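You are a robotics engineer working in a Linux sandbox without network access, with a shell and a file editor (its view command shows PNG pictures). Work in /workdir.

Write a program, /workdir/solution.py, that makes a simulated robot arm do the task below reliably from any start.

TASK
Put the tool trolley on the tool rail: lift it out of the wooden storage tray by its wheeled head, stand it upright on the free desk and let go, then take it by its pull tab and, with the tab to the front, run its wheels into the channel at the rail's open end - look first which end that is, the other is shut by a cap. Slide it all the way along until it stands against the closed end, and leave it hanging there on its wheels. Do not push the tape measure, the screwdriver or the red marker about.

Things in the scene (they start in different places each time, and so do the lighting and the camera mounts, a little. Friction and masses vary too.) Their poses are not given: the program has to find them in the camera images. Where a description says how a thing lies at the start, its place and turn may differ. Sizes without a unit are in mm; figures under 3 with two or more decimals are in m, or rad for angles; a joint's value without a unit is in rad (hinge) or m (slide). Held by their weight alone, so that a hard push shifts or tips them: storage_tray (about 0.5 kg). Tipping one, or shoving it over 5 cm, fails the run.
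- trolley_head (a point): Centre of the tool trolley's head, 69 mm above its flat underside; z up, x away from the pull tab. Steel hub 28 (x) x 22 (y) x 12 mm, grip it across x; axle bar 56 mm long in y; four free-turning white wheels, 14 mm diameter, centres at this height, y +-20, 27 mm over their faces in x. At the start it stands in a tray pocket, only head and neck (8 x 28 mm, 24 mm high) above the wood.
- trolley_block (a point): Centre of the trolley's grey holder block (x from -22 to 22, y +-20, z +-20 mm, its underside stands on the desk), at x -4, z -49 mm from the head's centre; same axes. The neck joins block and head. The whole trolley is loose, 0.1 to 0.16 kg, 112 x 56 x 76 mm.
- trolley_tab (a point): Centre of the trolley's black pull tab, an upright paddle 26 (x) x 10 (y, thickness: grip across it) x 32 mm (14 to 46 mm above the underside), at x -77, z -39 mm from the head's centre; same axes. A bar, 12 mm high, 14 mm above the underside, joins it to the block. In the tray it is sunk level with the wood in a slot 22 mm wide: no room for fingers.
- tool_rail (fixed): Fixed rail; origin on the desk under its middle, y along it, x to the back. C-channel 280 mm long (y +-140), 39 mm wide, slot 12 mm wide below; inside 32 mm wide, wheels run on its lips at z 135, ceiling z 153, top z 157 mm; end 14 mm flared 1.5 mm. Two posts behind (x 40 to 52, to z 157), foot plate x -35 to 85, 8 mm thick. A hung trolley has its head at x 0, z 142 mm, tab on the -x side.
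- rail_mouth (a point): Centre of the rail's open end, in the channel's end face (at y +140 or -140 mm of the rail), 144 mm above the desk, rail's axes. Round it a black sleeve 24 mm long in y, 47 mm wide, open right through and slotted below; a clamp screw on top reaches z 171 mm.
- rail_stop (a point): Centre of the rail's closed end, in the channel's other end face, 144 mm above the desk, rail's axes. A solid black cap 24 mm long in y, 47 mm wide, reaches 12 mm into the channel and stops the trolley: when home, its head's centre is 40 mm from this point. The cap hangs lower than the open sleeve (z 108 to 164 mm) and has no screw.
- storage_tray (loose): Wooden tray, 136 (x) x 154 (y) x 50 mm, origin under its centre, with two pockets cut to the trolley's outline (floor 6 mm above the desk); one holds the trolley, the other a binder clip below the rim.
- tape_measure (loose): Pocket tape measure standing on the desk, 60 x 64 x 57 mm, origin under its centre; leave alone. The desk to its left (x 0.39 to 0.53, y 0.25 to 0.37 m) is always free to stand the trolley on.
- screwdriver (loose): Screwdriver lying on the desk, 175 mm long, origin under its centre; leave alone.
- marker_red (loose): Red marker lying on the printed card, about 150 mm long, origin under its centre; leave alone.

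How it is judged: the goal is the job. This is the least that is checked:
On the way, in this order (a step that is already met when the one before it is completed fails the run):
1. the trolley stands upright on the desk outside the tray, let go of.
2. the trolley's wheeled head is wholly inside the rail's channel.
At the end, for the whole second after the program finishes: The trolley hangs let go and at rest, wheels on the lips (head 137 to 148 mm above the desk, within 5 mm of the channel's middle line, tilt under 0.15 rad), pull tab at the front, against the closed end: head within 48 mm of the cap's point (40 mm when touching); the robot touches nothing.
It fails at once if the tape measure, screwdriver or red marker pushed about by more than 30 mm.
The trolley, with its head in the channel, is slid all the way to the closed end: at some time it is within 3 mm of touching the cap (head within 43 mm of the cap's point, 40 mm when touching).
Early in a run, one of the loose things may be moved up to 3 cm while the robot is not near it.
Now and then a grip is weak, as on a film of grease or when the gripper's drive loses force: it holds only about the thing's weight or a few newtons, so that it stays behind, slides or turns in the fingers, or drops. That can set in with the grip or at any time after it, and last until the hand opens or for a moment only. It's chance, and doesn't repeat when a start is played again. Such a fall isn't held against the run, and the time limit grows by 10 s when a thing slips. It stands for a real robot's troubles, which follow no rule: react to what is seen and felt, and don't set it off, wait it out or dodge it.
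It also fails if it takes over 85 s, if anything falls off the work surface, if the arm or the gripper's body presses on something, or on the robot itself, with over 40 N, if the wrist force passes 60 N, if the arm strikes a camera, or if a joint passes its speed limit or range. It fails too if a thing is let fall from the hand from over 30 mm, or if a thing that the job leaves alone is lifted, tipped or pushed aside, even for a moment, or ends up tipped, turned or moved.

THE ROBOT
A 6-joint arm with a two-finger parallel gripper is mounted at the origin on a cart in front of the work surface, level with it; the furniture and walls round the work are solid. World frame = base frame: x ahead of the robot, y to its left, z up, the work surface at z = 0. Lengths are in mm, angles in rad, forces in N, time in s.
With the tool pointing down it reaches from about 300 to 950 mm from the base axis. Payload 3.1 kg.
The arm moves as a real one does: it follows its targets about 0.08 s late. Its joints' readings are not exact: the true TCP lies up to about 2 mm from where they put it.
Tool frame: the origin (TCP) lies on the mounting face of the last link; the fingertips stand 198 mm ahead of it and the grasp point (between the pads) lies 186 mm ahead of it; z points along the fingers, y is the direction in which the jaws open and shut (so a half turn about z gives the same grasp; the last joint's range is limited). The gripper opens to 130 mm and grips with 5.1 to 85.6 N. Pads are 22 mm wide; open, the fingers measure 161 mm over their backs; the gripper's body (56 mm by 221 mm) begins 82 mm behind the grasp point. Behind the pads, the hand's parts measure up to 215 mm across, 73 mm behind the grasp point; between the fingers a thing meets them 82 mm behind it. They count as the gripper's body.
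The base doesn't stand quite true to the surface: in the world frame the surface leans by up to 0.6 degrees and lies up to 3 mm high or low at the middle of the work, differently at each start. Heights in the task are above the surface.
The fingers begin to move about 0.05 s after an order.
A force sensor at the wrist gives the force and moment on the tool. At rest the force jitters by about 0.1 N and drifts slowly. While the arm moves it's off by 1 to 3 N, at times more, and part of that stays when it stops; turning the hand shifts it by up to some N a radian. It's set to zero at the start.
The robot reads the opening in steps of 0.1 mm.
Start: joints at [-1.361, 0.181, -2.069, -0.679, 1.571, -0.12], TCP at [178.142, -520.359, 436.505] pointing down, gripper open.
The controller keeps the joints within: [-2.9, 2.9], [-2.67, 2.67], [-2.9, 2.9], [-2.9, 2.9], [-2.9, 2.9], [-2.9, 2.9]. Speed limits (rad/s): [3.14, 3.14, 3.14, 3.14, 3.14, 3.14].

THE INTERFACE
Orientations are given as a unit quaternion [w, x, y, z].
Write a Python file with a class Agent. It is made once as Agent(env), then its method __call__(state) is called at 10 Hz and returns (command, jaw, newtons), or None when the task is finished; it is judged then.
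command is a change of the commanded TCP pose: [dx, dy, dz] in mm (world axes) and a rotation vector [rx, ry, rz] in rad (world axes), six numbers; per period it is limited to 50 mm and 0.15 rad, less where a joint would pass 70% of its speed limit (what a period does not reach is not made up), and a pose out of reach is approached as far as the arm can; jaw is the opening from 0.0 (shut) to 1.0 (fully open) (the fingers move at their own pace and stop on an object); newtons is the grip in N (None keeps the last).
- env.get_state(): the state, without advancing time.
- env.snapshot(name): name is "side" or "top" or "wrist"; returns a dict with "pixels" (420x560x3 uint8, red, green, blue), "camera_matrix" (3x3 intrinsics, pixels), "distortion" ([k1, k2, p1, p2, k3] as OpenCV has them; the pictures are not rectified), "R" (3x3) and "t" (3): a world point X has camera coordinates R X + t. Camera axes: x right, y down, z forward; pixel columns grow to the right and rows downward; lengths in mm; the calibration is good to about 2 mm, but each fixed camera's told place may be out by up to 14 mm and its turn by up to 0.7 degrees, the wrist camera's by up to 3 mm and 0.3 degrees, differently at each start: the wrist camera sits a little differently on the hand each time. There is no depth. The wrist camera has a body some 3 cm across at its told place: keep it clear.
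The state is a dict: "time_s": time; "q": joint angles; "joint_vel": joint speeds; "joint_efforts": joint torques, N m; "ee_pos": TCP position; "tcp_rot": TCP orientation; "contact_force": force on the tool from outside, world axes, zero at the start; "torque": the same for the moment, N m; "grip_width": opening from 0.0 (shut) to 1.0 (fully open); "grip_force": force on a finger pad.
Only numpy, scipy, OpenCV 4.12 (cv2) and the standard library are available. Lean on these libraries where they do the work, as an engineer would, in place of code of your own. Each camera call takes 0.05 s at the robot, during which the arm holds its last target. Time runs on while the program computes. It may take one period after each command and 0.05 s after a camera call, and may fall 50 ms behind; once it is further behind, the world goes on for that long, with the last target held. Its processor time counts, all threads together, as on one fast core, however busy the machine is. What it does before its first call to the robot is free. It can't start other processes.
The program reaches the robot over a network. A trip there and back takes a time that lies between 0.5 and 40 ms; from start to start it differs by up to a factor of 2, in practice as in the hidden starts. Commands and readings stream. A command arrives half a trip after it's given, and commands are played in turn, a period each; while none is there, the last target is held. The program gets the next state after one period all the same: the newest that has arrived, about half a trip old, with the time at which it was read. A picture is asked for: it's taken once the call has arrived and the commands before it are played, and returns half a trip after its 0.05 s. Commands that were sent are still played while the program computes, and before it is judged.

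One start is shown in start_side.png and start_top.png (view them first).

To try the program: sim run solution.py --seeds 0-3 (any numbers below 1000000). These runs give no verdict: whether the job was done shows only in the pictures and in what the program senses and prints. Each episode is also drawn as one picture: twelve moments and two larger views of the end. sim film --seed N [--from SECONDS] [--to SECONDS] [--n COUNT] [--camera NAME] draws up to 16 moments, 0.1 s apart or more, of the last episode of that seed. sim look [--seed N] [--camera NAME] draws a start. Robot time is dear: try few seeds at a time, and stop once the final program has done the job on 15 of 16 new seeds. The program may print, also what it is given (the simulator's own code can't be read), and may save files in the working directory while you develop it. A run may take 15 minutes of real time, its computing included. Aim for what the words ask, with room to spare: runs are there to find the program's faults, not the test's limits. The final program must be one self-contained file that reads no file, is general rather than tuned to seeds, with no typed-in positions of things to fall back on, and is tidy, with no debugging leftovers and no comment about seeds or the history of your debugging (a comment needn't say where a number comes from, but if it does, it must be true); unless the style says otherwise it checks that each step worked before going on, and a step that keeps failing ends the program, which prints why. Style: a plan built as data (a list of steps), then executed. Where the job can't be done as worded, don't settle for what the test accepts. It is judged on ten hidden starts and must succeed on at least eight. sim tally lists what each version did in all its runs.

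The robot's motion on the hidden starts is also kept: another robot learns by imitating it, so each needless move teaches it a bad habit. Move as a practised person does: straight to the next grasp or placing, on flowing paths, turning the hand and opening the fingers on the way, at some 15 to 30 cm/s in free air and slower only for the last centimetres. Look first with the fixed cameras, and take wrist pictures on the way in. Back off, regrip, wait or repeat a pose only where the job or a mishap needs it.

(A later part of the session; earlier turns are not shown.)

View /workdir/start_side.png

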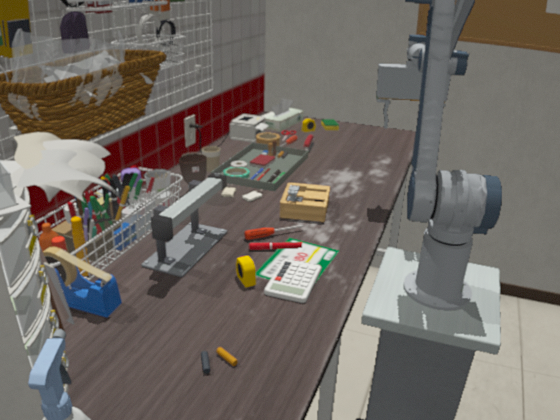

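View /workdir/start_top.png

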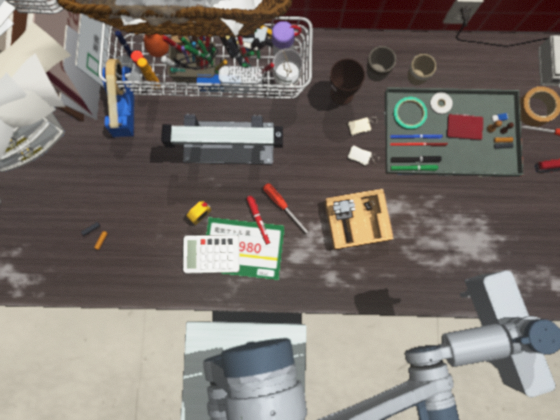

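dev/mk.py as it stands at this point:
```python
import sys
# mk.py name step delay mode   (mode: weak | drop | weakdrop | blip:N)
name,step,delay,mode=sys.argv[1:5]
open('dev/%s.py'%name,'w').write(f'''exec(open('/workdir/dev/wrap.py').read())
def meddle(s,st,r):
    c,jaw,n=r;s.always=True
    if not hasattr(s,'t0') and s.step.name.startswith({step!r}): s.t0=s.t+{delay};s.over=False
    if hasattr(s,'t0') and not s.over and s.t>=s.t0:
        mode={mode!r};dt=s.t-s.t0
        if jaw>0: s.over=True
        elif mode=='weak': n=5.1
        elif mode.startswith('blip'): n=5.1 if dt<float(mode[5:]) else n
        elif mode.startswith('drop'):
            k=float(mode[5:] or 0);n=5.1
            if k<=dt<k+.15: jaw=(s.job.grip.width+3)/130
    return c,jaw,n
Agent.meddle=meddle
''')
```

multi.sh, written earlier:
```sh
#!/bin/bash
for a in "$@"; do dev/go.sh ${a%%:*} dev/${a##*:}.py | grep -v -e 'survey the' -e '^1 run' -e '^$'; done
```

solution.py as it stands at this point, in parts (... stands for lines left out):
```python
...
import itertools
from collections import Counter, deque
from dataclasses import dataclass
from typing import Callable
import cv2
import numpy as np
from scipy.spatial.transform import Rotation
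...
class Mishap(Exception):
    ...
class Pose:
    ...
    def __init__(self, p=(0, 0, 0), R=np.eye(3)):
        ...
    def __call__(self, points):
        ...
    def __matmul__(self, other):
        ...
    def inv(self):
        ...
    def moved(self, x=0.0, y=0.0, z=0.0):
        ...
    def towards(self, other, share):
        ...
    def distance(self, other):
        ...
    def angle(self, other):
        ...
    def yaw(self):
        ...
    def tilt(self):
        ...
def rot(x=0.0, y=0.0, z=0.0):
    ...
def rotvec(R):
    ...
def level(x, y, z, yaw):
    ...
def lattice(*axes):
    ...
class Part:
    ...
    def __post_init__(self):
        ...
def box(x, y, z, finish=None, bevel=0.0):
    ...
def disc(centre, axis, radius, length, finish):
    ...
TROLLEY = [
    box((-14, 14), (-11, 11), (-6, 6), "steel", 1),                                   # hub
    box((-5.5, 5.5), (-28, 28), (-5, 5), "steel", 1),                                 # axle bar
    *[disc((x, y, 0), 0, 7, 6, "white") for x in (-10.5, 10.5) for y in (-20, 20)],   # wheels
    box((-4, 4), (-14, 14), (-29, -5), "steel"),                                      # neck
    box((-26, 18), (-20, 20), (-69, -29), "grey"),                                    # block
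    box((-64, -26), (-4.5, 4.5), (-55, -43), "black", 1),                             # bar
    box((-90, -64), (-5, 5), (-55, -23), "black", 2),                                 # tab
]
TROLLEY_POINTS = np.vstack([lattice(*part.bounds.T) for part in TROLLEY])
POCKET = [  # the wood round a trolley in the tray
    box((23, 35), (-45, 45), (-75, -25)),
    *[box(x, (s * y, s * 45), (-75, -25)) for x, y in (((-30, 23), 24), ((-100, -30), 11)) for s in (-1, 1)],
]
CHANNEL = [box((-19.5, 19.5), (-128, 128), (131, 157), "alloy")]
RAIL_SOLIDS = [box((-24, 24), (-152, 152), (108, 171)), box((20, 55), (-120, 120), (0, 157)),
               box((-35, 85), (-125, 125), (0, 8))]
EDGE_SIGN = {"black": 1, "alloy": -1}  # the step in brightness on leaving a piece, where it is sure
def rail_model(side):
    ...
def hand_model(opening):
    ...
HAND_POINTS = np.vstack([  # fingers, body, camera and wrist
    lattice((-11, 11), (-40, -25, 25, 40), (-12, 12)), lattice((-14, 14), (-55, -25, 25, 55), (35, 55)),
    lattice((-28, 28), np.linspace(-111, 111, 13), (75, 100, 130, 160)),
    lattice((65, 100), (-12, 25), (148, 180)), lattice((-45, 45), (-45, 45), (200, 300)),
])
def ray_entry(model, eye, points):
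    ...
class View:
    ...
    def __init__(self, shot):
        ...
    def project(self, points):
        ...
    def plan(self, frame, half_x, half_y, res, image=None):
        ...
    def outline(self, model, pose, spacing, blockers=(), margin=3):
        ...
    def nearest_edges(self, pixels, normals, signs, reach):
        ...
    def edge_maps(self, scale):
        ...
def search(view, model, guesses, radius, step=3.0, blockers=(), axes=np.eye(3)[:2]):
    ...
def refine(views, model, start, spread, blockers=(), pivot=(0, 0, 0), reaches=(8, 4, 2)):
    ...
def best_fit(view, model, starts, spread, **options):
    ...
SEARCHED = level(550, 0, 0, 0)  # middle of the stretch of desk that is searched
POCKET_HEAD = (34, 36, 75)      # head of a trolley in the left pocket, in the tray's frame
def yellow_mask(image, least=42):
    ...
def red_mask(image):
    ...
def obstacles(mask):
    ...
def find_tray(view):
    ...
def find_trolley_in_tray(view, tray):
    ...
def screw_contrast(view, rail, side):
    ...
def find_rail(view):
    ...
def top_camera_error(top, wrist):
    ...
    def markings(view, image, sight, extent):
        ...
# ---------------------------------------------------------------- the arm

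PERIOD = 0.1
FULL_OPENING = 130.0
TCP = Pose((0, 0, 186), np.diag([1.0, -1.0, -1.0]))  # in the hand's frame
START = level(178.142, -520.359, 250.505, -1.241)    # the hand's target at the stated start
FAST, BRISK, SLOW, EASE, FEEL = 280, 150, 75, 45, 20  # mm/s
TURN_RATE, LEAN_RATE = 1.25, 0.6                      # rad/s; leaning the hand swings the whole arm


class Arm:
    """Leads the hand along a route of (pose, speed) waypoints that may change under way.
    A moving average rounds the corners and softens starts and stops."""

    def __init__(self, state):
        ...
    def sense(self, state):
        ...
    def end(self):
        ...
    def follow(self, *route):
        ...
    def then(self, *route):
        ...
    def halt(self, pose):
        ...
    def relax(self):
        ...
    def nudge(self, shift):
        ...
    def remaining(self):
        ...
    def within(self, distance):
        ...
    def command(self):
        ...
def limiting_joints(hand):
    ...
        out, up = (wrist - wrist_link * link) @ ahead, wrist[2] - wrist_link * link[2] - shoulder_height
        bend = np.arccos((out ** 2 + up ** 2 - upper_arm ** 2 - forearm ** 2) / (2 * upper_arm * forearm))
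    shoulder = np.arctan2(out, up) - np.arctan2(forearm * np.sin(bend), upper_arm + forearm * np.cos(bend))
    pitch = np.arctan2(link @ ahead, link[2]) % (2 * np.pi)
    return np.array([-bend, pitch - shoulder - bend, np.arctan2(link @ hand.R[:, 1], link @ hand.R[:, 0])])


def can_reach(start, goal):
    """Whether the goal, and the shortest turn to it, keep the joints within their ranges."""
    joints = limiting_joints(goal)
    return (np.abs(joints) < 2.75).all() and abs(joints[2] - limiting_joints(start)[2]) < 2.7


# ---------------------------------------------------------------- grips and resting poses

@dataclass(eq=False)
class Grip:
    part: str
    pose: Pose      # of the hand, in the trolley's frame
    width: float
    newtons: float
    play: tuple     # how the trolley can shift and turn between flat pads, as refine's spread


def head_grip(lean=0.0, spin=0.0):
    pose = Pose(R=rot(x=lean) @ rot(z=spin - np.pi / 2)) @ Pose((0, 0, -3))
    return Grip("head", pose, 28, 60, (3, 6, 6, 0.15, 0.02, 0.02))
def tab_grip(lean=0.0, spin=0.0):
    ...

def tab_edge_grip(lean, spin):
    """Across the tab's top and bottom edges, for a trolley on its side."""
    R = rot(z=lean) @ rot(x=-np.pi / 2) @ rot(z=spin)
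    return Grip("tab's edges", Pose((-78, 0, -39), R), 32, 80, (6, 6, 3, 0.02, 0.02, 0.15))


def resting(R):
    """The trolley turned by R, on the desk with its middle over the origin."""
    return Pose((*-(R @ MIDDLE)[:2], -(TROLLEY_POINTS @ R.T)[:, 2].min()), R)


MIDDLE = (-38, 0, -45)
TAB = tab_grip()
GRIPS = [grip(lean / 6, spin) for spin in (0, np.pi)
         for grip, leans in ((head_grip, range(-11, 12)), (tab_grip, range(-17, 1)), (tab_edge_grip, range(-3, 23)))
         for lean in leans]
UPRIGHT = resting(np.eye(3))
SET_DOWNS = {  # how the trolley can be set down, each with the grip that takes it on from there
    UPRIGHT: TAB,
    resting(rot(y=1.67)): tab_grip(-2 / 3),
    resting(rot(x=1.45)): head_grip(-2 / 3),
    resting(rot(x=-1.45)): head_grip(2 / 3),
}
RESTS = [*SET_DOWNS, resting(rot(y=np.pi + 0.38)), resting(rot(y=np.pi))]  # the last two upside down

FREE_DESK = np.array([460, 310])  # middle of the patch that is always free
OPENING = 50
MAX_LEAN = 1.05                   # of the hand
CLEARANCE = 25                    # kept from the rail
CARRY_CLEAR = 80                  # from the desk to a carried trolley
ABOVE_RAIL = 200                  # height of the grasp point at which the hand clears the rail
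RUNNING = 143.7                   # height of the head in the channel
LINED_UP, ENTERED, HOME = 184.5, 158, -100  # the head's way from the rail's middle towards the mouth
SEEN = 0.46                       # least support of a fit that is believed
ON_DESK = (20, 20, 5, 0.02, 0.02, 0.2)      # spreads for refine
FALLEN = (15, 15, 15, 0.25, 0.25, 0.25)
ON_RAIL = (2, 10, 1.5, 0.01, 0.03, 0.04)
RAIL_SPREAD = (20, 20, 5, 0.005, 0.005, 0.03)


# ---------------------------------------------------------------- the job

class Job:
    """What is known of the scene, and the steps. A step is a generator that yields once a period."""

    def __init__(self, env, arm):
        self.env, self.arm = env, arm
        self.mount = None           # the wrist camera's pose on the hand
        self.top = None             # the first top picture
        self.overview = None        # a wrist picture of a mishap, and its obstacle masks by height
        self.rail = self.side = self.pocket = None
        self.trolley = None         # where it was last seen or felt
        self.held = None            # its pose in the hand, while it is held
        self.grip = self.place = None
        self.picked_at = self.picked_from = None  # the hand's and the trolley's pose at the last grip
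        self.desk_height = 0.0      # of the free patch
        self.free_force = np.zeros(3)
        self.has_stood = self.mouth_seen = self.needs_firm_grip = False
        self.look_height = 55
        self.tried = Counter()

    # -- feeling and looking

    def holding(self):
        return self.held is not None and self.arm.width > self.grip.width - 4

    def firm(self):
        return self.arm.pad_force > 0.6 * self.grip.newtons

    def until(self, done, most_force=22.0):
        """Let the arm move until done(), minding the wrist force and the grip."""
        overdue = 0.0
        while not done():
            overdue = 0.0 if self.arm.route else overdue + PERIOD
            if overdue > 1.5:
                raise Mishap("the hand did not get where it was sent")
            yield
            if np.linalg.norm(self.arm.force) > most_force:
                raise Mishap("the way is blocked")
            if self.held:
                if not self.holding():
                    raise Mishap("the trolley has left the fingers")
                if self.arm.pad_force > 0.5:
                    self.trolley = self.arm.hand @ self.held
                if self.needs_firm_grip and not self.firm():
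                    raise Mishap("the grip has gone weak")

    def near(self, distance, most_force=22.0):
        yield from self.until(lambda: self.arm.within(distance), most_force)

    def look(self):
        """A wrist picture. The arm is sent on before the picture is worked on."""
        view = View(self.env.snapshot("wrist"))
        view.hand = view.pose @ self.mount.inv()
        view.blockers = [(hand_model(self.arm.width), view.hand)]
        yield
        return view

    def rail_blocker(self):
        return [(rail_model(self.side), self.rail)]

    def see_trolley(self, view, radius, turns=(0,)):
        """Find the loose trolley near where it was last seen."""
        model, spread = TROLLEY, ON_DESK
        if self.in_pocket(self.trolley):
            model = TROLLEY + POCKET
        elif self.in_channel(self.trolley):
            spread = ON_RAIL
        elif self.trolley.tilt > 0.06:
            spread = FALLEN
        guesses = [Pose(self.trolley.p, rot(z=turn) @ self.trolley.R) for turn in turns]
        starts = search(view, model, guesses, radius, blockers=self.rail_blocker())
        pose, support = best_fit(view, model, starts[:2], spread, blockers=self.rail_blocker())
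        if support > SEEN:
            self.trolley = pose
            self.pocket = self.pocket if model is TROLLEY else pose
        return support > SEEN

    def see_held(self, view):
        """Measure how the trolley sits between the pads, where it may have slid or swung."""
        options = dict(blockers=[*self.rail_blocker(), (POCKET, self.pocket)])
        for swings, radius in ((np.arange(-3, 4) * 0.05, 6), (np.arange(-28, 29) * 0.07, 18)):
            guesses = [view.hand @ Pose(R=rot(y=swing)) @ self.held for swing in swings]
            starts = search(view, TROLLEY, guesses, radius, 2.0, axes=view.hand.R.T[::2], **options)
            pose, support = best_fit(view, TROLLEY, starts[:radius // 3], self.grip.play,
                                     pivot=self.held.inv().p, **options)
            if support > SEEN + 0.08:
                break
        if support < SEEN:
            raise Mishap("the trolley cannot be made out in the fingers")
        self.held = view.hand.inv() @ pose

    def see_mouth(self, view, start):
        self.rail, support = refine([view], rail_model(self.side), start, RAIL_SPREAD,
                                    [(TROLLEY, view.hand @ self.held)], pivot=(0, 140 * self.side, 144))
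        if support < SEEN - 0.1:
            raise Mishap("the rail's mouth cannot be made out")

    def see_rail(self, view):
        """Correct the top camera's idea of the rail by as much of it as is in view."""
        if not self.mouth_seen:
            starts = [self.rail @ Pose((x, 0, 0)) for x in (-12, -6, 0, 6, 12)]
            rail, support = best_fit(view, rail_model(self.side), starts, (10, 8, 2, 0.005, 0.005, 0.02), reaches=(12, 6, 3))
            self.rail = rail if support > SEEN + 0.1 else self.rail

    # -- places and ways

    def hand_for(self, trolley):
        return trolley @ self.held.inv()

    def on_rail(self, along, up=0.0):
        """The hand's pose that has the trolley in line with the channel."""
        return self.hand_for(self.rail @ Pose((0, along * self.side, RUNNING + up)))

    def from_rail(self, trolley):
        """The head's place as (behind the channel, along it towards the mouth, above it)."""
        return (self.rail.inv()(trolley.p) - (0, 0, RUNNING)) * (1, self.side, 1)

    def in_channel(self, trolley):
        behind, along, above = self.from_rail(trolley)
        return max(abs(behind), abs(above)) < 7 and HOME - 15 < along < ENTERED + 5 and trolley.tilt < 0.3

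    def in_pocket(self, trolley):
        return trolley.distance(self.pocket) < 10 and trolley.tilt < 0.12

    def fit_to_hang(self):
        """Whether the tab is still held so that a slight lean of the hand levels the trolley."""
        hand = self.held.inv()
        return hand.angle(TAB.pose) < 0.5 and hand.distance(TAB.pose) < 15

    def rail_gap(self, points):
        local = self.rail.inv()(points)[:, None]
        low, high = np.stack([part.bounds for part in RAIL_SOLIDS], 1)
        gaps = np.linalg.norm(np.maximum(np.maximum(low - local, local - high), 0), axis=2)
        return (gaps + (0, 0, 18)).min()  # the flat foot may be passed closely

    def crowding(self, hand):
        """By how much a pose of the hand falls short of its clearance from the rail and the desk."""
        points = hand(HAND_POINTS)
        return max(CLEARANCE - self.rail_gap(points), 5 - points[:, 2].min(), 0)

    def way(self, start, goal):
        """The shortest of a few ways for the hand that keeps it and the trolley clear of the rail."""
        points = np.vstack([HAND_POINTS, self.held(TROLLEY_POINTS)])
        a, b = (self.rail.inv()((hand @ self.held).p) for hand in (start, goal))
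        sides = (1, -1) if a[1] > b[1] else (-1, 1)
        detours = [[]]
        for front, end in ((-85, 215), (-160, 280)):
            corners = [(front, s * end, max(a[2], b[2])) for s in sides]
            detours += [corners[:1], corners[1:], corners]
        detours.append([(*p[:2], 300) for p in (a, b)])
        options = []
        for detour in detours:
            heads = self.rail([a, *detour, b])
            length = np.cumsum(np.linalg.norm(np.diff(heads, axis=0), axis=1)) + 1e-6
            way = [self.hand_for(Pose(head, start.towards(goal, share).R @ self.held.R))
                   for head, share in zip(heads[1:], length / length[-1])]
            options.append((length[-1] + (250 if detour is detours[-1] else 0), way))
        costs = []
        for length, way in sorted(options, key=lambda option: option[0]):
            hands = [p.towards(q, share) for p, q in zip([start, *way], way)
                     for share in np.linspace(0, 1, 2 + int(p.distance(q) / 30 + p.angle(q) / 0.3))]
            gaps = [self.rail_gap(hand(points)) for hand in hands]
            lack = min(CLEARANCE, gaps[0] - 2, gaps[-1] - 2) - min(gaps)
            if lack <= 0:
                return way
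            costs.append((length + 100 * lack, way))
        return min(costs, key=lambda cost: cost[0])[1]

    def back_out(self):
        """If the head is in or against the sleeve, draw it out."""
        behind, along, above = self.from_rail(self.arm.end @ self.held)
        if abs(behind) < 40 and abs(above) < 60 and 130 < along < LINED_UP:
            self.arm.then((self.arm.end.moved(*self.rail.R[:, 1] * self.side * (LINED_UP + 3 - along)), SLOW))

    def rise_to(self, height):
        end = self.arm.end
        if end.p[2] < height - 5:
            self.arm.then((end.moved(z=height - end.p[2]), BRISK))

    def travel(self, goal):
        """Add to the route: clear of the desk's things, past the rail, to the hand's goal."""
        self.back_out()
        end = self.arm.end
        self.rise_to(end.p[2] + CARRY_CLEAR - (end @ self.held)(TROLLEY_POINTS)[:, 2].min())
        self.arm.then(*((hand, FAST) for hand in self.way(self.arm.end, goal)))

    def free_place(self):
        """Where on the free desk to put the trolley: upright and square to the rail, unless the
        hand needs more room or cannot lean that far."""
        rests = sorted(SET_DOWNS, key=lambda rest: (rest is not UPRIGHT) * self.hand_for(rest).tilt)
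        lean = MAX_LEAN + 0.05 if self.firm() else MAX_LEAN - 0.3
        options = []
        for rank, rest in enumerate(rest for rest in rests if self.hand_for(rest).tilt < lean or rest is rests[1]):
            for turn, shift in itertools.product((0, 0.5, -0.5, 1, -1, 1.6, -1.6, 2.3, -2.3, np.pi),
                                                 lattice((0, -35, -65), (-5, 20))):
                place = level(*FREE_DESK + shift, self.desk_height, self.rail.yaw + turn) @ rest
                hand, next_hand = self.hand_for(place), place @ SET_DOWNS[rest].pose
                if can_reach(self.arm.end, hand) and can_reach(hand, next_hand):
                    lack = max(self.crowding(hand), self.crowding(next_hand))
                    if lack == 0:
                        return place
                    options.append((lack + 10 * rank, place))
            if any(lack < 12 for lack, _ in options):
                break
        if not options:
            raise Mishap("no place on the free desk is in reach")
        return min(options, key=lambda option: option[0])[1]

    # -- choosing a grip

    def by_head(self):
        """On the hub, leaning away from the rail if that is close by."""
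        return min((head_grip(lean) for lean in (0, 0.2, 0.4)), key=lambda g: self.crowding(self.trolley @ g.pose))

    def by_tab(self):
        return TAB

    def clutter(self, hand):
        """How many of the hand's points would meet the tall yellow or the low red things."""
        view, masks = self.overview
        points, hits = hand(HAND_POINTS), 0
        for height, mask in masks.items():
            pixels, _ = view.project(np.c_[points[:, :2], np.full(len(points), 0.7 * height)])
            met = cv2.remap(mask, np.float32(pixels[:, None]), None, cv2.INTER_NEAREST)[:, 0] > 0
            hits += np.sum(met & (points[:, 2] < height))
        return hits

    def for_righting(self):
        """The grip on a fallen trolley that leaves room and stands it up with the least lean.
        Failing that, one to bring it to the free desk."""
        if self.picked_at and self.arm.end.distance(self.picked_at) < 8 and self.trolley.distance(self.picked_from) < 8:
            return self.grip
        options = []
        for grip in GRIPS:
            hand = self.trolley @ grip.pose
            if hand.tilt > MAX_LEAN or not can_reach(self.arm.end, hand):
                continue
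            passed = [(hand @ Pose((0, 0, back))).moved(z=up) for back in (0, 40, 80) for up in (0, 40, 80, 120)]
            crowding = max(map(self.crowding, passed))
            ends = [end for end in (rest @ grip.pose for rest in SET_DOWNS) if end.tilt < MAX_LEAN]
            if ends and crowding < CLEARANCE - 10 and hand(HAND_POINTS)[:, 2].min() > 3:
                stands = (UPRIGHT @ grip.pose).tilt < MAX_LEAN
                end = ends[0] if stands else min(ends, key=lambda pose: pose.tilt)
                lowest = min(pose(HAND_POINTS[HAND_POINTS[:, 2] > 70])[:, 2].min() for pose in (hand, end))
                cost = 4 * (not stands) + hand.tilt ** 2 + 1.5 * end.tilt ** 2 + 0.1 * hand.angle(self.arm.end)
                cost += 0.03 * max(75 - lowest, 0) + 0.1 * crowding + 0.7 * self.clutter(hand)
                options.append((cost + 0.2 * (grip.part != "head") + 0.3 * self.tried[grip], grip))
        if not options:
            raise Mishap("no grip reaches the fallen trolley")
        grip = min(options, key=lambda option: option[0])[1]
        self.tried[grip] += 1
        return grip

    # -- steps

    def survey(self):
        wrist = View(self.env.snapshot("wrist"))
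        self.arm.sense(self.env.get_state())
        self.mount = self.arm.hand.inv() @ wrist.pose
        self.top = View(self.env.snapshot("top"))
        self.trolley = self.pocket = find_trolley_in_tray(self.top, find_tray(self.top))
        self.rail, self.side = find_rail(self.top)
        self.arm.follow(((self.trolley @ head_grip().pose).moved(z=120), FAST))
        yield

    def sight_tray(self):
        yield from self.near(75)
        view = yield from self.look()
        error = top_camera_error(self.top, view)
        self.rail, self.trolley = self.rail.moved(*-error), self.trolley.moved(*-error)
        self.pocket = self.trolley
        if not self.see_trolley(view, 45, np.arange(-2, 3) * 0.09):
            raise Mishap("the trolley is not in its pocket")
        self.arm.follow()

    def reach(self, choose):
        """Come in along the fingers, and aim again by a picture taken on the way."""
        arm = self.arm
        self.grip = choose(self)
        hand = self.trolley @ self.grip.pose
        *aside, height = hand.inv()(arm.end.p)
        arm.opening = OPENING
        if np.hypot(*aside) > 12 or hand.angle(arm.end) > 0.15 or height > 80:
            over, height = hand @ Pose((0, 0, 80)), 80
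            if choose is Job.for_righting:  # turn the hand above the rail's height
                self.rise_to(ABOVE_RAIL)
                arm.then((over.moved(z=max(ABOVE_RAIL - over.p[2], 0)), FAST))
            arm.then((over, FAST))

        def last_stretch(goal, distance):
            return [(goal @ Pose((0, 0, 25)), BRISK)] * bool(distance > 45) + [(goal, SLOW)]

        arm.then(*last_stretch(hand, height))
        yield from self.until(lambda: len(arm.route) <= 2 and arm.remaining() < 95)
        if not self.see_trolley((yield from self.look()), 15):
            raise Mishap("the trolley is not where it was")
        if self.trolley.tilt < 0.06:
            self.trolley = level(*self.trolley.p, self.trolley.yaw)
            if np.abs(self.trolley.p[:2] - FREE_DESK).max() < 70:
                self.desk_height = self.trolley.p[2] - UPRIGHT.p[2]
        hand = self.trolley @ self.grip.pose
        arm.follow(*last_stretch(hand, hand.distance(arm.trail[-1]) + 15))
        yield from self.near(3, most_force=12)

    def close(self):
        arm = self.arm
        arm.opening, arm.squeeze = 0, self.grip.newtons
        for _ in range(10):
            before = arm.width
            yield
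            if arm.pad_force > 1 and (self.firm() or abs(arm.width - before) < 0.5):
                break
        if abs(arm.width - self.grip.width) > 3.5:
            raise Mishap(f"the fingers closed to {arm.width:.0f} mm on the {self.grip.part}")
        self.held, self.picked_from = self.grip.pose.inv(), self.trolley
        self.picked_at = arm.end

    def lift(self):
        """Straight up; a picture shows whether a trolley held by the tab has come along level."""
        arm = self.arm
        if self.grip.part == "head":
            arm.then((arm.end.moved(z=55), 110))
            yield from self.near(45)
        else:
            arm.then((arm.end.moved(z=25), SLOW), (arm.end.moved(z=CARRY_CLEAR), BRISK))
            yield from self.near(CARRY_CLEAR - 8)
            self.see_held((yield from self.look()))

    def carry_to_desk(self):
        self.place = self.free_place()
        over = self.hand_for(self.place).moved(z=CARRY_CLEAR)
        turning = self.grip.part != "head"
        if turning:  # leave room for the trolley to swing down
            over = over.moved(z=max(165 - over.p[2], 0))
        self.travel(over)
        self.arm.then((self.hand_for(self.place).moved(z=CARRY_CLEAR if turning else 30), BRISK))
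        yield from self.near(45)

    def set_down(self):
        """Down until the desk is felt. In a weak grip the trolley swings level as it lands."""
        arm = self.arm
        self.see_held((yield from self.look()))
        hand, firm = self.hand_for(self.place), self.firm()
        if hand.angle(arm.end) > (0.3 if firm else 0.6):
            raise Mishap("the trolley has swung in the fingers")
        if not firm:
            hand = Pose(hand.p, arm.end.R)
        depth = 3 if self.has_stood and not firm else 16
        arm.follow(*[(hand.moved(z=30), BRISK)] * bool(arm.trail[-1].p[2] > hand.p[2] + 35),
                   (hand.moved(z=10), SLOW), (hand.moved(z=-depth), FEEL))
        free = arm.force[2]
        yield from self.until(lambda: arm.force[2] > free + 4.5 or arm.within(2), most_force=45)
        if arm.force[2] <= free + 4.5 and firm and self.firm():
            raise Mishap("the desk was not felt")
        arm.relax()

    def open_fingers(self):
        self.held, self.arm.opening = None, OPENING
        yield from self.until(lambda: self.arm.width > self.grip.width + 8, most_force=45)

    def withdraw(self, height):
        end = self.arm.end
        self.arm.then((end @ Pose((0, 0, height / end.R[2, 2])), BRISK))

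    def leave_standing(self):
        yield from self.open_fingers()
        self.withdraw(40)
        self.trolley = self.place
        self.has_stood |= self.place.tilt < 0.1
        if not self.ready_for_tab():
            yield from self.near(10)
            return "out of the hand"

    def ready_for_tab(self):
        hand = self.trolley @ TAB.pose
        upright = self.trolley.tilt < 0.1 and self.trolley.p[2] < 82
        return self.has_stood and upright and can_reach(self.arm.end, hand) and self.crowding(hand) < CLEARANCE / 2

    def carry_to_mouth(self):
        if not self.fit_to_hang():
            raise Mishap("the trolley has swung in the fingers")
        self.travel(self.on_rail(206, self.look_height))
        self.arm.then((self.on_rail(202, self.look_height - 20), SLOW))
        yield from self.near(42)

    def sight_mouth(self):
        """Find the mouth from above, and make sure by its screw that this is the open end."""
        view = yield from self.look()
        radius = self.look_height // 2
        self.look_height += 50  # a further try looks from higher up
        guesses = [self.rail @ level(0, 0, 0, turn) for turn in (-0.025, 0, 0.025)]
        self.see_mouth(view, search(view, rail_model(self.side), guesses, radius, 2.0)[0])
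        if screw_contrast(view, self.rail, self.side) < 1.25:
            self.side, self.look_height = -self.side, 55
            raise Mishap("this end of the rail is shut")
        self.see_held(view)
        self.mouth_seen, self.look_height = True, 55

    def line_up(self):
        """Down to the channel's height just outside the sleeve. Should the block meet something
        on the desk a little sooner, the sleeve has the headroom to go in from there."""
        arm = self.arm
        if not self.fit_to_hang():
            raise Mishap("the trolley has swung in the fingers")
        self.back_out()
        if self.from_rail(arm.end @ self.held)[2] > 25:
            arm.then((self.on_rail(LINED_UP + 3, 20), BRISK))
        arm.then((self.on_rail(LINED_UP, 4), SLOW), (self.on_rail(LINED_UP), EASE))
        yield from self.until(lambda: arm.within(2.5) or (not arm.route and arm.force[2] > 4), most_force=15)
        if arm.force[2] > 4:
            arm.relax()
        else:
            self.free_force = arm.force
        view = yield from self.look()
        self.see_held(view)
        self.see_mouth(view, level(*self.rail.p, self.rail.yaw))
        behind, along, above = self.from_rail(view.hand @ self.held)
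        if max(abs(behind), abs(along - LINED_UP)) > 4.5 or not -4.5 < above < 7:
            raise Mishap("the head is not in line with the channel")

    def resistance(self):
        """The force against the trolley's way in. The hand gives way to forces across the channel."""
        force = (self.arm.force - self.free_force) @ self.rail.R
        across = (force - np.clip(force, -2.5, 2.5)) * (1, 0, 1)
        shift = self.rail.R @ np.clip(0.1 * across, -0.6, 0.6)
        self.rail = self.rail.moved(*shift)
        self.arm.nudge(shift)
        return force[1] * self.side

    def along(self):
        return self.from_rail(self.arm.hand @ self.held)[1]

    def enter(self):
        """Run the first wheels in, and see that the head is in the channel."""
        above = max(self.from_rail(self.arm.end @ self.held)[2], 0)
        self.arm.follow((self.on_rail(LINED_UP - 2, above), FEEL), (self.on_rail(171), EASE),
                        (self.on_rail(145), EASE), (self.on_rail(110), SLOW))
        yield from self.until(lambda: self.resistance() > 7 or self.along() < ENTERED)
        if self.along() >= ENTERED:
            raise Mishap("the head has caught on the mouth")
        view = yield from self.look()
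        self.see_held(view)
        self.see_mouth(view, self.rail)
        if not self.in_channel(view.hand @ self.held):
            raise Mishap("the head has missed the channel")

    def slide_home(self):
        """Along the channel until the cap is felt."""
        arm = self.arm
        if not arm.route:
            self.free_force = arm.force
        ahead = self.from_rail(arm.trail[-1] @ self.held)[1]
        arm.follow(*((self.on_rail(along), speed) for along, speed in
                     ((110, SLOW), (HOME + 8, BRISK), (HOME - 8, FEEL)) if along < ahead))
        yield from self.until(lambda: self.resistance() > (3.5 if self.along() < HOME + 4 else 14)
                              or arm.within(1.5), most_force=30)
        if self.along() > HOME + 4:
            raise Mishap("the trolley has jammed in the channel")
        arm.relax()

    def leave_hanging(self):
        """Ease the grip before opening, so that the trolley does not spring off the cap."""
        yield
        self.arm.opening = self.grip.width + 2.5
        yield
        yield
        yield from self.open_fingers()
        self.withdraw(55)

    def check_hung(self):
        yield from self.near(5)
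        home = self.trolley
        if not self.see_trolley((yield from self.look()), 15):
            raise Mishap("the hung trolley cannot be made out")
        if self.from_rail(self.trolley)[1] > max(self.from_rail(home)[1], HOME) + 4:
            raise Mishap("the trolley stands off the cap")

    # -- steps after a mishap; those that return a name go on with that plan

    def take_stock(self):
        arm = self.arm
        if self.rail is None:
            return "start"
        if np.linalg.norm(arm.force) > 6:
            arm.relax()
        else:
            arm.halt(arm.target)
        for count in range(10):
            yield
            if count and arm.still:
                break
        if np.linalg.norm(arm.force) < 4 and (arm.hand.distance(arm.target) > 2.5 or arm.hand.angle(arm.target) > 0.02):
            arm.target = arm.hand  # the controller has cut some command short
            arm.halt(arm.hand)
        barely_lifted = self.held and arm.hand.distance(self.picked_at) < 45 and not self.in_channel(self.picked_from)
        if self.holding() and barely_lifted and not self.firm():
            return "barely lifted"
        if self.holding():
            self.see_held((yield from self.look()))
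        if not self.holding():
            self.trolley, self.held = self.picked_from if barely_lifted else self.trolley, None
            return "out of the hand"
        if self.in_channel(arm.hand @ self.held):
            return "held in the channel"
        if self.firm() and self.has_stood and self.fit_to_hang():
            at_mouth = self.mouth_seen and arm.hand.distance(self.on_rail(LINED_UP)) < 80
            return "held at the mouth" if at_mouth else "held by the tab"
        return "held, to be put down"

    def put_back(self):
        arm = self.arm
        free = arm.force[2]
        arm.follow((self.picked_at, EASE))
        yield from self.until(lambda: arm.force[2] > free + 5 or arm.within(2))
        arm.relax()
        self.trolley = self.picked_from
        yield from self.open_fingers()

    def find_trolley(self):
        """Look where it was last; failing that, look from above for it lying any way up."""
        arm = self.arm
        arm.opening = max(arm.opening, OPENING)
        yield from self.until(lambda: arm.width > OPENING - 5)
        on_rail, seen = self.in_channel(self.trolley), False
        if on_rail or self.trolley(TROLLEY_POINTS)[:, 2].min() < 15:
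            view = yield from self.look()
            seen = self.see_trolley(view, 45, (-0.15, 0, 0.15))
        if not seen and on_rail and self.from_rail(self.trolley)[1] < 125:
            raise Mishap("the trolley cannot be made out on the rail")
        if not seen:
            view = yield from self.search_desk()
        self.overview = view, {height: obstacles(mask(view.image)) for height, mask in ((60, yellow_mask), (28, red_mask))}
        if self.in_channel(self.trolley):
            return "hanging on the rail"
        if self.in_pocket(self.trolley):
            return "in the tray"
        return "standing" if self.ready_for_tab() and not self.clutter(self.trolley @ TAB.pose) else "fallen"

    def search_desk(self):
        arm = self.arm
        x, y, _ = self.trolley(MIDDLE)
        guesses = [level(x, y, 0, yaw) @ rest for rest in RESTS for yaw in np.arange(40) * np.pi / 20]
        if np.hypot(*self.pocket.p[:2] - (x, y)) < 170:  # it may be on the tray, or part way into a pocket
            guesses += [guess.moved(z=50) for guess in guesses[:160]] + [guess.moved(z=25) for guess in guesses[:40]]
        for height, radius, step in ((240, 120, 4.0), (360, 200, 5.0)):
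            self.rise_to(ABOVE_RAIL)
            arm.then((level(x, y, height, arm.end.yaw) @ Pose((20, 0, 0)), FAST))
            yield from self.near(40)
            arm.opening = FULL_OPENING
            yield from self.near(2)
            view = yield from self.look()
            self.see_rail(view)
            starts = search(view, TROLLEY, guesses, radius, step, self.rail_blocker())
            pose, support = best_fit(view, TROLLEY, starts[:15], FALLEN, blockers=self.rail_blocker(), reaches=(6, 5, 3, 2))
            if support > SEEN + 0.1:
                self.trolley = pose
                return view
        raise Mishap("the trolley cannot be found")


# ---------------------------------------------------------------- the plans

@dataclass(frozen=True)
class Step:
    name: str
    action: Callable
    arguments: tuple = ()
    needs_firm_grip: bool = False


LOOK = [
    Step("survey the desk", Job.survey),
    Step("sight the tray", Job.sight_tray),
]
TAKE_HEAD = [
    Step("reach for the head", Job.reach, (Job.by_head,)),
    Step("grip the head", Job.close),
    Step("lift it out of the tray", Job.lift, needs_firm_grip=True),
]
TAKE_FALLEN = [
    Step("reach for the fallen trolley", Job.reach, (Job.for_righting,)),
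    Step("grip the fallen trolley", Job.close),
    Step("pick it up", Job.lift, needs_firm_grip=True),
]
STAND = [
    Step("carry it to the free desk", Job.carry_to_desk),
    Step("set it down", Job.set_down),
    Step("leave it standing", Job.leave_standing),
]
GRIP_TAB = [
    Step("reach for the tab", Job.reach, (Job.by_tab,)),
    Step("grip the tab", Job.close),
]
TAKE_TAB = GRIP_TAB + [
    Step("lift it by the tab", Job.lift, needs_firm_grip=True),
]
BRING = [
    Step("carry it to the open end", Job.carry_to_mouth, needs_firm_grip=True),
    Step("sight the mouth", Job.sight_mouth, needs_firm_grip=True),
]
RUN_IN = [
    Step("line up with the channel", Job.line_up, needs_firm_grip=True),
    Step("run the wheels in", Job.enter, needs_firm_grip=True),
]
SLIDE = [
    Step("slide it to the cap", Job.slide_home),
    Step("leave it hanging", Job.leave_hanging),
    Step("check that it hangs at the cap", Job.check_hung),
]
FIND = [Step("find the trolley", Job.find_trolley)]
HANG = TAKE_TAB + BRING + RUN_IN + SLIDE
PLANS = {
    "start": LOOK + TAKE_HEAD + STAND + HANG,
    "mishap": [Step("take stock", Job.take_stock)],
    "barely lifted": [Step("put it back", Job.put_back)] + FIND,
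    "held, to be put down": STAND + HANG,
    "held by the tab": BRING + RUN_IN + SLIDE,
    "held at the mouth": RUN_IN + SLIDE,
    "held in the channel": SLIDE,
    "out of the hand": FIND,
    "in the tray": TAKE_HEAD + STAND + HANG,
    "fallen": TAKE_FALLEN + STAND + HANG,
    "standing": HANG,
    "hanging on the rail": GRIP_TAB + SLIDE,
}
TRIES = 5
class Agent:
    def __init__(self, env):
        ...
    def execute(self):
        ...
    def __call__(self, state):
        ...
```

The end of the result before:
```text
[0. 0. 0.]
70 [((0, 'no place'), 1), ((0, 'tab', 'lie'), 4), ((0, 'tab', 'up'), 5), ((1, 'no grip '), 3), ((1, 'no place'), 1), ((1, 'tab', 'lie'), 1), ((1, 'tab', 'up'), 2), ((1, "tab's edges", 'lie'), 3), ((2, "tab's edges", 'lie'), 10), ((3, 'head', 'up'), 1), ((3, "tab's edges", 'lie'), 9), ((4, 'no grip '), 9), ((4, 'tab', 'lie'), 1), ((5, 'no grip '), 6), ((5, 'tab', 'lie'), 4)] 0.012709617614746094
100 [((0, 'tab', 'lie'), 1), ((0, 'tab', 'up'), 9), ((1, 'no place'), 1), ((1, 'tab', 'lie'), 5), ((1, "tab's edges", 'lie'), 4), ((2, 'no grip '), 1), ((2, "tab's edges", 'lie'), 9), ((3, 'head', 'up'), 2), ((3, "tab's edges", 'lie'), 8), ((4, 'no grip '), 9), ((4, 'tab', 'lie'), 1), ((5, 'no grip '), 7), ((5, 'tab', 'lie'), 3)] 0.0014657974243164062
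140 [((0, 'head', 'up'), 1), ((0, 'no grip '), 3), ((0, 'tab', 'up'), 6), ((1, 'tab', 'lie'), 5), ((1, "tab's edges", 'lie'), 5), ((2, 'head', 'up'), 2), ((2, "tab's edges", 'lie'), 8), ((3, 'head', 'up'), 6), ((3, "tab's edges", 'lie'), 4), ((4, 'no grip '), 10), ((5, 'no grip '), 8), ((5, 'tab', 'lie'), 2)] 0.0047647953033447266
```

```bash
cd /workdir; python3 - <<'E'
s=open('solution.py').read()
def rep(a,b):
    global s
    assert s.count(a)==1,a
    s=s.replace(a,b)
def between(a,b,new):
    global s
    i=s.index(a);j=s.index(b,i);s=s[:i]+new+s[j:]
between("def can_reach(","# ---------------------------------------------------------------- grips",'''def in_reach(hand):
    return (np.abs(limiting_joints(hand)) < (2.85, 2.8, 2.75)).all()


def last_joint_turn(start, goal):
    return limiting_joints(goal)[2] - limiting_joints(start)[2]


''')
rep("TURN_RATE, LEAN_RATE","MAX_TURN = 2.6                                        # of the last joint, from one waypoint to the next\nTURN_RATE, LEAN_RATE")
rep("if can_reach(self.arm.end, hand) and can_reach(hand, next_hand):","if in_reach(hand) and in_reach(next_hand) and abs(last_joint_turn(self.arm.end, hand)) < MAX_TURN:")
rep("not can_reach(self.arm.end, hand):","not in_reach(hand):")
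rep("and can_reach(self.arm.end, hand) and self.crowding","and in_reach(hand) and self.crowding")
rep("0.1 * hand.angle(self.arm.end)\n","0.1 * abs(last_joint_turn(self.arm.end, hand))\n")
between("        arm.opening = OPENING\n        if np.hypot(*aside)","        def last_stretch",'''        arm.opening = self.grip.opening
        if np.hypot(*aside) > 12 or hand.angle(arm.end) > 0.15 or height > 80:
            over, height = hand @ Pose((0, 0, 80)), 80
            turn = last_joint_turn(arm.end, over)
            if choose is Job.for_righting or abs(turn) > MAX_TURN:  # make awkward turns above the rail's height
                self.rise_to(ABOVE_RAIL)
                high = over.moved(z=max(ABOVE_RAIL - over.p[2], 0))
                halfway = Pose((arm.end.p + high.p) / 2, high.R @ rot(z=turn / 2))
                arm.then(*[(halfway, FAST)] * bool(abs(turn) > MAX_TURN), (high, FAST))
            arm.then((over, FAST))

''')
rep('''    play: tuple     # how the trolley can shift and turn between flat pads, as refine's spread
''','''    play: tuple     # how the trolley can shift and turn between flat pads, as refine's spread

    @property
    def opening(self):
        return max(50, self.width + 20)
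''')
rep("OPENING = 50\n","")
rep("self.held, self.arm.opening = None, OPENING","self.held, self.arm.opening = None, self.grip.opening")
rep('''        arm.opening = max(arm.opening, OPENING)
        yield from self.until(lambda: arm.width > OPENING - 5)
''','''        arm.opening = max(arm.opening, TAB.opening)
        yield from self.until(lambda: arm.width > TAB.opening - 5)
''')
rep('''def resting(R):''','''def block_grip(lean, spin):
    """Across the block from its underside, for a trolley that is upside down."""
    return Grip("block", Pose((-4, 0, -53), rot(y=lean) @ rot(z=spin)), 40, 60, (6, 3, 6, 0.02, 0.15, 0.02))


def resting(R):''')
between("GRIPS = [","UPRIGHT = ",'''LEANS = {head_grip: range(-11, 12), tab_grip: range(-17, 1), tab_edge_grip: range(-3, 23), block_grip: range(-17, -13)}
GRIPS = [grip(lean / 6, spin) for grip, leans in LEANS.items() for lean in leans for spin in (0, np.pi)]
''')
open('solution.py','w').write(s)
E
grep -n OPENING solution.py; python3 dev/mk.py mD "carry it to the open" 1.3 drop:0; python3 dev/mk.py mE "run the wheels" 0.35 weak;python3 dev/mk.py mF "slide it" 0.7 weak; dev/multi.sh 1:mB 9:mD 10:mE 11:mF
```

```text
407:FULL_OPENING = 130.0
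422:        self.opening, self.squeeze = FULL_OPENING, None
428:        self.width = state["grip_width"] * FULL_OPENING
476:        return change, self.opening / FULL_OPENING, self.squeeze
1122:            arm.opening = FULL_OPENING
seed 1: ran (27.72 s, 4.17 s of it while the program computed)
  peaks (forces smoothed over 0.04 s; joint_speed as a share of its limit): {'wrist_N': 45.39, 'joint_speed': 0.68}
  printed:
         . sight the tray 1.8 T 0.79 [ 504.31 -350.94   72.36] [  0.52   0.2  -15.27]
         . reach for the head 2.4 T 0.88 [ 504.05 -351.13   71.82] [  0.46   0.54 -15.03]
       !! weak carry it to the free desk 5.45 0.0 28.4
    'carry it to the free desk' failed: the trolley has left the fingers.
    -- find the trolley 6.0
         . find the trolley 8.0 R 0.00 mouth [581.9 143.9 144. ] [ 0.   -0.   11.47]
         . find the trolley 8.0 T 0.75 [439.6   69.73  20.46] [-76.2  -36.76  43.47]
    -- reach for the fallen trolley 8.0
         . reach for the fallen 11.8 T 0.45 [436.15  66.02  32.64] [-70.75 -38.86  41.52]
    'reach for the fallen trolley' failed: the trolley is not where it was.
    -- find the trolley 12.1
         . find the trolley 12.3 T 0.25 [425.49  75.05  28.68] [-72.17 -37.76  38.66]
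         . find the trolley 14.2 R 0.88 mouth [599.7 147.5 144.1] [ 0.02  0.01 10.55]
         . find the trolley 14.2 T 0.60 [434.77  73.46  10.59] [-75.26 -44.39  38.73]
    'reach for the fallen trolley' failed: no grip reaches the fallen trolley.
    -- take stock 14.2
    -- find the trolley 16.6
         . find the trolley 16.8 T 0.89 [440.07  69.08  34.67] [-66.93 -45.44  31.89]
    -- reach for the fallen trolley 16.8
         . reach for the fallen 18.5 T 0.82 [440.58  67.86  37.95] [-66.87 -45.9   31.1 ]
    'reach for the fallen trolley' failed: the way is blocked.
    -- find the trolley 19.5
         . find the trolley 19.7 T 0.82 [443.96  66.89  37.31] [-67.33 -46.2   30.8 ]
    -- reach for the fallen trolley 19.7
         . reach for the fallen 21.9 T 0.86 [444.35  67.19  37.25] [-67.14 -45.67  30.78]
    'reach for the fallen trolley' failed: the way is blocked.
    -- find the trolley 22.8
         . find the trolley 23.0 T 0.84 [446.36  66.78  37.7 ] [-66.87 -45.7   30.71]
    -- reach for the fallen trolley 23.0
         . reach for the fallen 25.8 T 0.83 [445.78  67.82  35.71] [-68.12 -45.72  30.58]
    Giving up: 'reach for the fallen trolley' has failed 5 times; the way is blocked.
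seed 1 drawn, picture: /workdir/pics/film_37_1.png
seed 9: ran (46.7 s, 1.37 s of it while the program computed)
  peaks (forces smoothed over 0.04 s; joint_speed as a share of its limit): {'wrist_N': 17.95, 'joint_speed': 0.7}
  printed:
         . sight the tray 1.9 T 0.69 [ 484.25 -242.61   73.61] [0.29 0.5  2.76]
         . reach for the head 2.5 T 0.87 [ 482.6  -243.31   73.  ] [0.34 0.07 2.77]
         . set it down 6.5 T 0.59 inhand [-0.97  0.75  0.15] [ 0.11 -0.07  0.05]
         . reach for the tab 9.7 T 0.76 [502.25 302.25  65.02] [ 0.    0.34 -6.52]
         . lift it by the tab 11.5 T 0.73 inhand [ 0.3  -0.66 -0.08] [ 0.25  0.5  -0.07]
    'carry it to the open end' failed: the grip has gone weak.
       !! weak take stock 12.92 0.0 11.1
    -- find the trolley 13.2
         . find the trolley 14.9 R 0.72 mouth [596.7 -99.3 145. ] [ 0.02  0.01 -8.12]
         . find the trolley 14.9 T 0.82 [428.3  -69.36  27.35] [ 78.   -33.4  -40.89]
    -- reach for the fallen trolley 14.9
         . reach for the fallen 19.6 T 0.84 [427.54 -68.25  28.83] [ 78.94 -33.48 -41.24]
    'reach for the fallen trolley' failed: the hand did not get where it was sent.
    -- find the trolley 21.6
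         . find the trolley 21.7 T 0.81 [426.93 -68.46  28.97] [ 79.06 -33.54 -41.24]
    -- reach for the fallen trolley 21.7
         . reach for the fallen 24.4 T 0.80 [427.65 -67.99  28.06] [ 79.3  -33.53 -41.11]
         . set it down 30.2 T 0.78 inhand [0.73 0.24 0.51] [-0.33  0.32  0.29]
         . reach for the tab 34.9 T 0.85 [499.87 298.93  64.63] [ 0.16  0.34 -7.83]
         . lift it by the tab 36.7 T 0.68 inhand [-0.14 -0.58  0.64] [0.21 0.58 0.01]
         . sight the mouth 39.2 R 0.85 mouth [ 593.4 -101.7  142.7] [ 0.05  0.   -7.92]
         . sight the mouth 39.2 T 0.66 inhand [-0.14 -0.54  0.62] [0.09 0.57 0.03]
         . line up with the cha 40.2 T 0.65 inhand [-0.14 -0.55  0.63] [0.16 0.6  0.01]
         . line up with the cha 40.2 R 0.83 mouth [ 592.7 -101.5  142. ] [-0.01  0.01 -8.25]
         . run the wheels in 41.4 T 0.70 inhand [-0.17 -0.43  0.58] [-0.56  0.58  0.3 ]
         . run the wheels in 41.4 R 0.92 mouth [ 592.8 -101.5  142. ] [ 0.03  0.02 -8.16]
         . check that it hangs  45.4 T 0.69 onrail [  2.26 100.45 143.38] [-0.46 -0.95 -0.81]
    The trolley hangs against the closed end.
seed 9 drawn, picture: /workdir/pics/film_38_9.png
seed 10: ran (44.68 s, 0.12 s of it while the program computed)
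  peaks (forces smoothed over 0.04 s; joint_speed as a share of its limit): {'wrist_N': 21.85, 'joint_speed': 0.39}
  printed:
         . sight the tray 1.4 T 0.81 [ 404.73 -354.83   71.68] [ 0.59  0.05 12.2 ]
         . reach for the head 2.0 T 0.85 [ 404.34 -355.14   71.69] [ 0.6   0.18 12.29]
         . set it down 6.5 T 0.82 inhand [2.39 0.51 1.32] [0.49 0.64 0.35]
         . reach for the tab 9.7 T 0.83 [498.54 306.79  68.18] [ 0.6   0.22 -2.96]
    'lift it by the tab' failed: the grip has gone weak.
       !! weak take stock 11.13 33.7 9.8
    -- put it back 11.3
         . find the trolley 12.3 T 0.71 [497.21 309.11  68.45] [ 0.01  0.5  -2.81]
    -- reach for the tab 12.3
         . reach for the tab 12.5 T 0.72 [497.25 309.12  68.55] [-0.03  0.57 -2.85]
         . lift it by the tab 13.5 T 0.67 inhand [ 0.11  1.95 -0.35] [-0.16  0.58 -0.16]
         . sight the mouth 14.9 R 0.87 mouth [650.4 115.4 141.6] [ 0.01  0.08 -2.19]
         . sight the mouth 14.9 T 0.66 inhand [ 0.18  1.93 -0.29] [-0.13  0.58 -0.28]
         . line up with the cha 15.9 T 0.66 inhand [ 0.12  1.96 -0.4 ] [-0.17  0.57 -0.27]
         . line up with the cha 15.9 R 0.89 mouth [650.2 115.  141.4] [ 0.08  0.08 -2.19]
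    'run the wheels in' failed: the grip has gone weak.
       !! weak take stock 16.4 5.1 10.0
         . take stock 16.8 T 0.74 inhand [ 3.05  3.15 -6.32] [-0.18  4.99  0.33]
    -- carry it to the free desk 16.8
         . set it down 18.5 T 0.15 inhand [ -0.51   2.56 -10.68] [-0.67  9.32  0.45]
         . set it down 18.5 T 0.84 inhand [ -16.62    2.78 -105.7 ] [ 0.1  73.06  0.41]
    'set it down' failed: the trolley has swung in the fingers.
         . take stock 19.0 T 0.86 inhand [ -16.48    2.71 -104.84] [ 0.23 73.92  0.43]
    -- carry it to the free desk 19.0
         . set it down 19.9 T 0.74 inhand [ -16.42    2.71 -104.52] [ 0.22 74.89  0.51]
         . find the trolley 22.7 T 0.72 [499.56 303.77  14.22] [ 2.33 97.16 -1.14]
    -- reach for the fallen trolley 22.7
         . reach for the fallen 25.1 T 0.88 [498.58 304.11  14.82] [ 2.5  97.   -1.12]
         . pick it up 26.7 T 0.79 inhand [-0.44  1.79  0.01] [ 0.14  0.14 -0.16]
         . set it down 30.5 T 0.71 inhand [-0.62  1.82 -0.45] [ 0.02  0.09 -0.26]
         . reach for the tab 34.1 T 0.76 [499.47 303.95  67.29] [-0.2   0.73 -1.73]
         . lift it by the tab 35.9 T 0.66 inhand [-0.12  1.61  0.9 ] [-0.02  0.65 -0.36]
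         . sight the mouth 37.1 R 0.83 mouth [650.3 115.2 140.9] [ 0.09  0.13 -2.47]
         . sight the mouth 37.1 T 0.66 inhand [-0.07  1.51  0.95] [-0.    0.63 -0.44]
         . line up with the cha 38.1 T 0.66 inhand [-0.09  1.64  0.85] [-0.06  0.64 -0.37]
         . line up with the cha 38.1 R 0.89 mouth [650.3 115.  141.4] [ 0.07  0.07 -2.28]
         . run the wheels in 39.3 T 0.68 inhand [-0.08  1.52  0.89] [ 0.48  0.72 -0.55]
         . run the wheels in 39.3 R 0.91 mouth [650.2 114.9 141.7] [ 0.07  0.14 -2.41]
         . check that it hangs  43.3 T 0.69 onrail [  0.   -99.34 143.69] [0.26 0.07 1.46]
    The trolley hangs against the closed end.
seed 10 drawn, picture: /workdir/pics/film_39_10.png
seed 11: ran (21.05 s)
  peaks (forces smoothed over 0.04 s; joint_speed as a share of its limit): {'wrist_N': 16.8, 'joint_speed': 0.39}
  printed:
         . sight the tray 1.4 T 0.55 [ 466.73 -423.55   73.29] [ 0.37 -0.1  17.96]
         . reach for the head 2.0 T 0.84 [ 464.53 -423.3    67.3 ] [-0.04  0.32 18.35]
         . set it down 7.0 T 0.78 inhand [-0.53 -0.16  2.51] [ 0.09  0.13 -0.27]
         . reach for the tab 10.4 T 0.79 [498.41 312.95  62.49] [-0.34  0.28 11.83]
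         . lift it by the tab 12.2 T 0.70 inhand [ 0.45 -0.52 -1.02] [-0.17  0.27 -0.18]
         . sight the mouth 13.4 R 0.63 mouth [572.8 128.4 139.8] [-0.03 -0.01  9.2 ]
         . sight the mouth 13.4 T 0.72 inhand [ 0.47 -0.51 -1.15] [-0.24  0.23 -0.17]
         . line up with the cha 14.4 T 0.70 inhand [ 0.46 -0.5  -0.97] [-0.45  0.28 -0.08]
         . line up with the cha 14.4 R 0.89 mouth [572.  129.8 138.1] [-0.08 -0.01  9.35]
         . run the wheels in 15.4 T 0.68 inhand [ 0.42 -0.53 -1.12] [ 0.04  0.22 -0.31]
         . run the wheels in 15.4 R 0.72 mouth [572.  129.4 138.6] [-0.13 -0.    9.39]
       !! weak slide it to the cap 16.25 5.1 10.0
         . check that it hangs  19.7 T 0.69 onrail [ -0.09 -98.71 142.87] [ 0.07 -0.53  4.4 ]
    The trolley hangs against the closed end.
seed 11 drawn, picture: /workdir/pics/film_40_11.png
```

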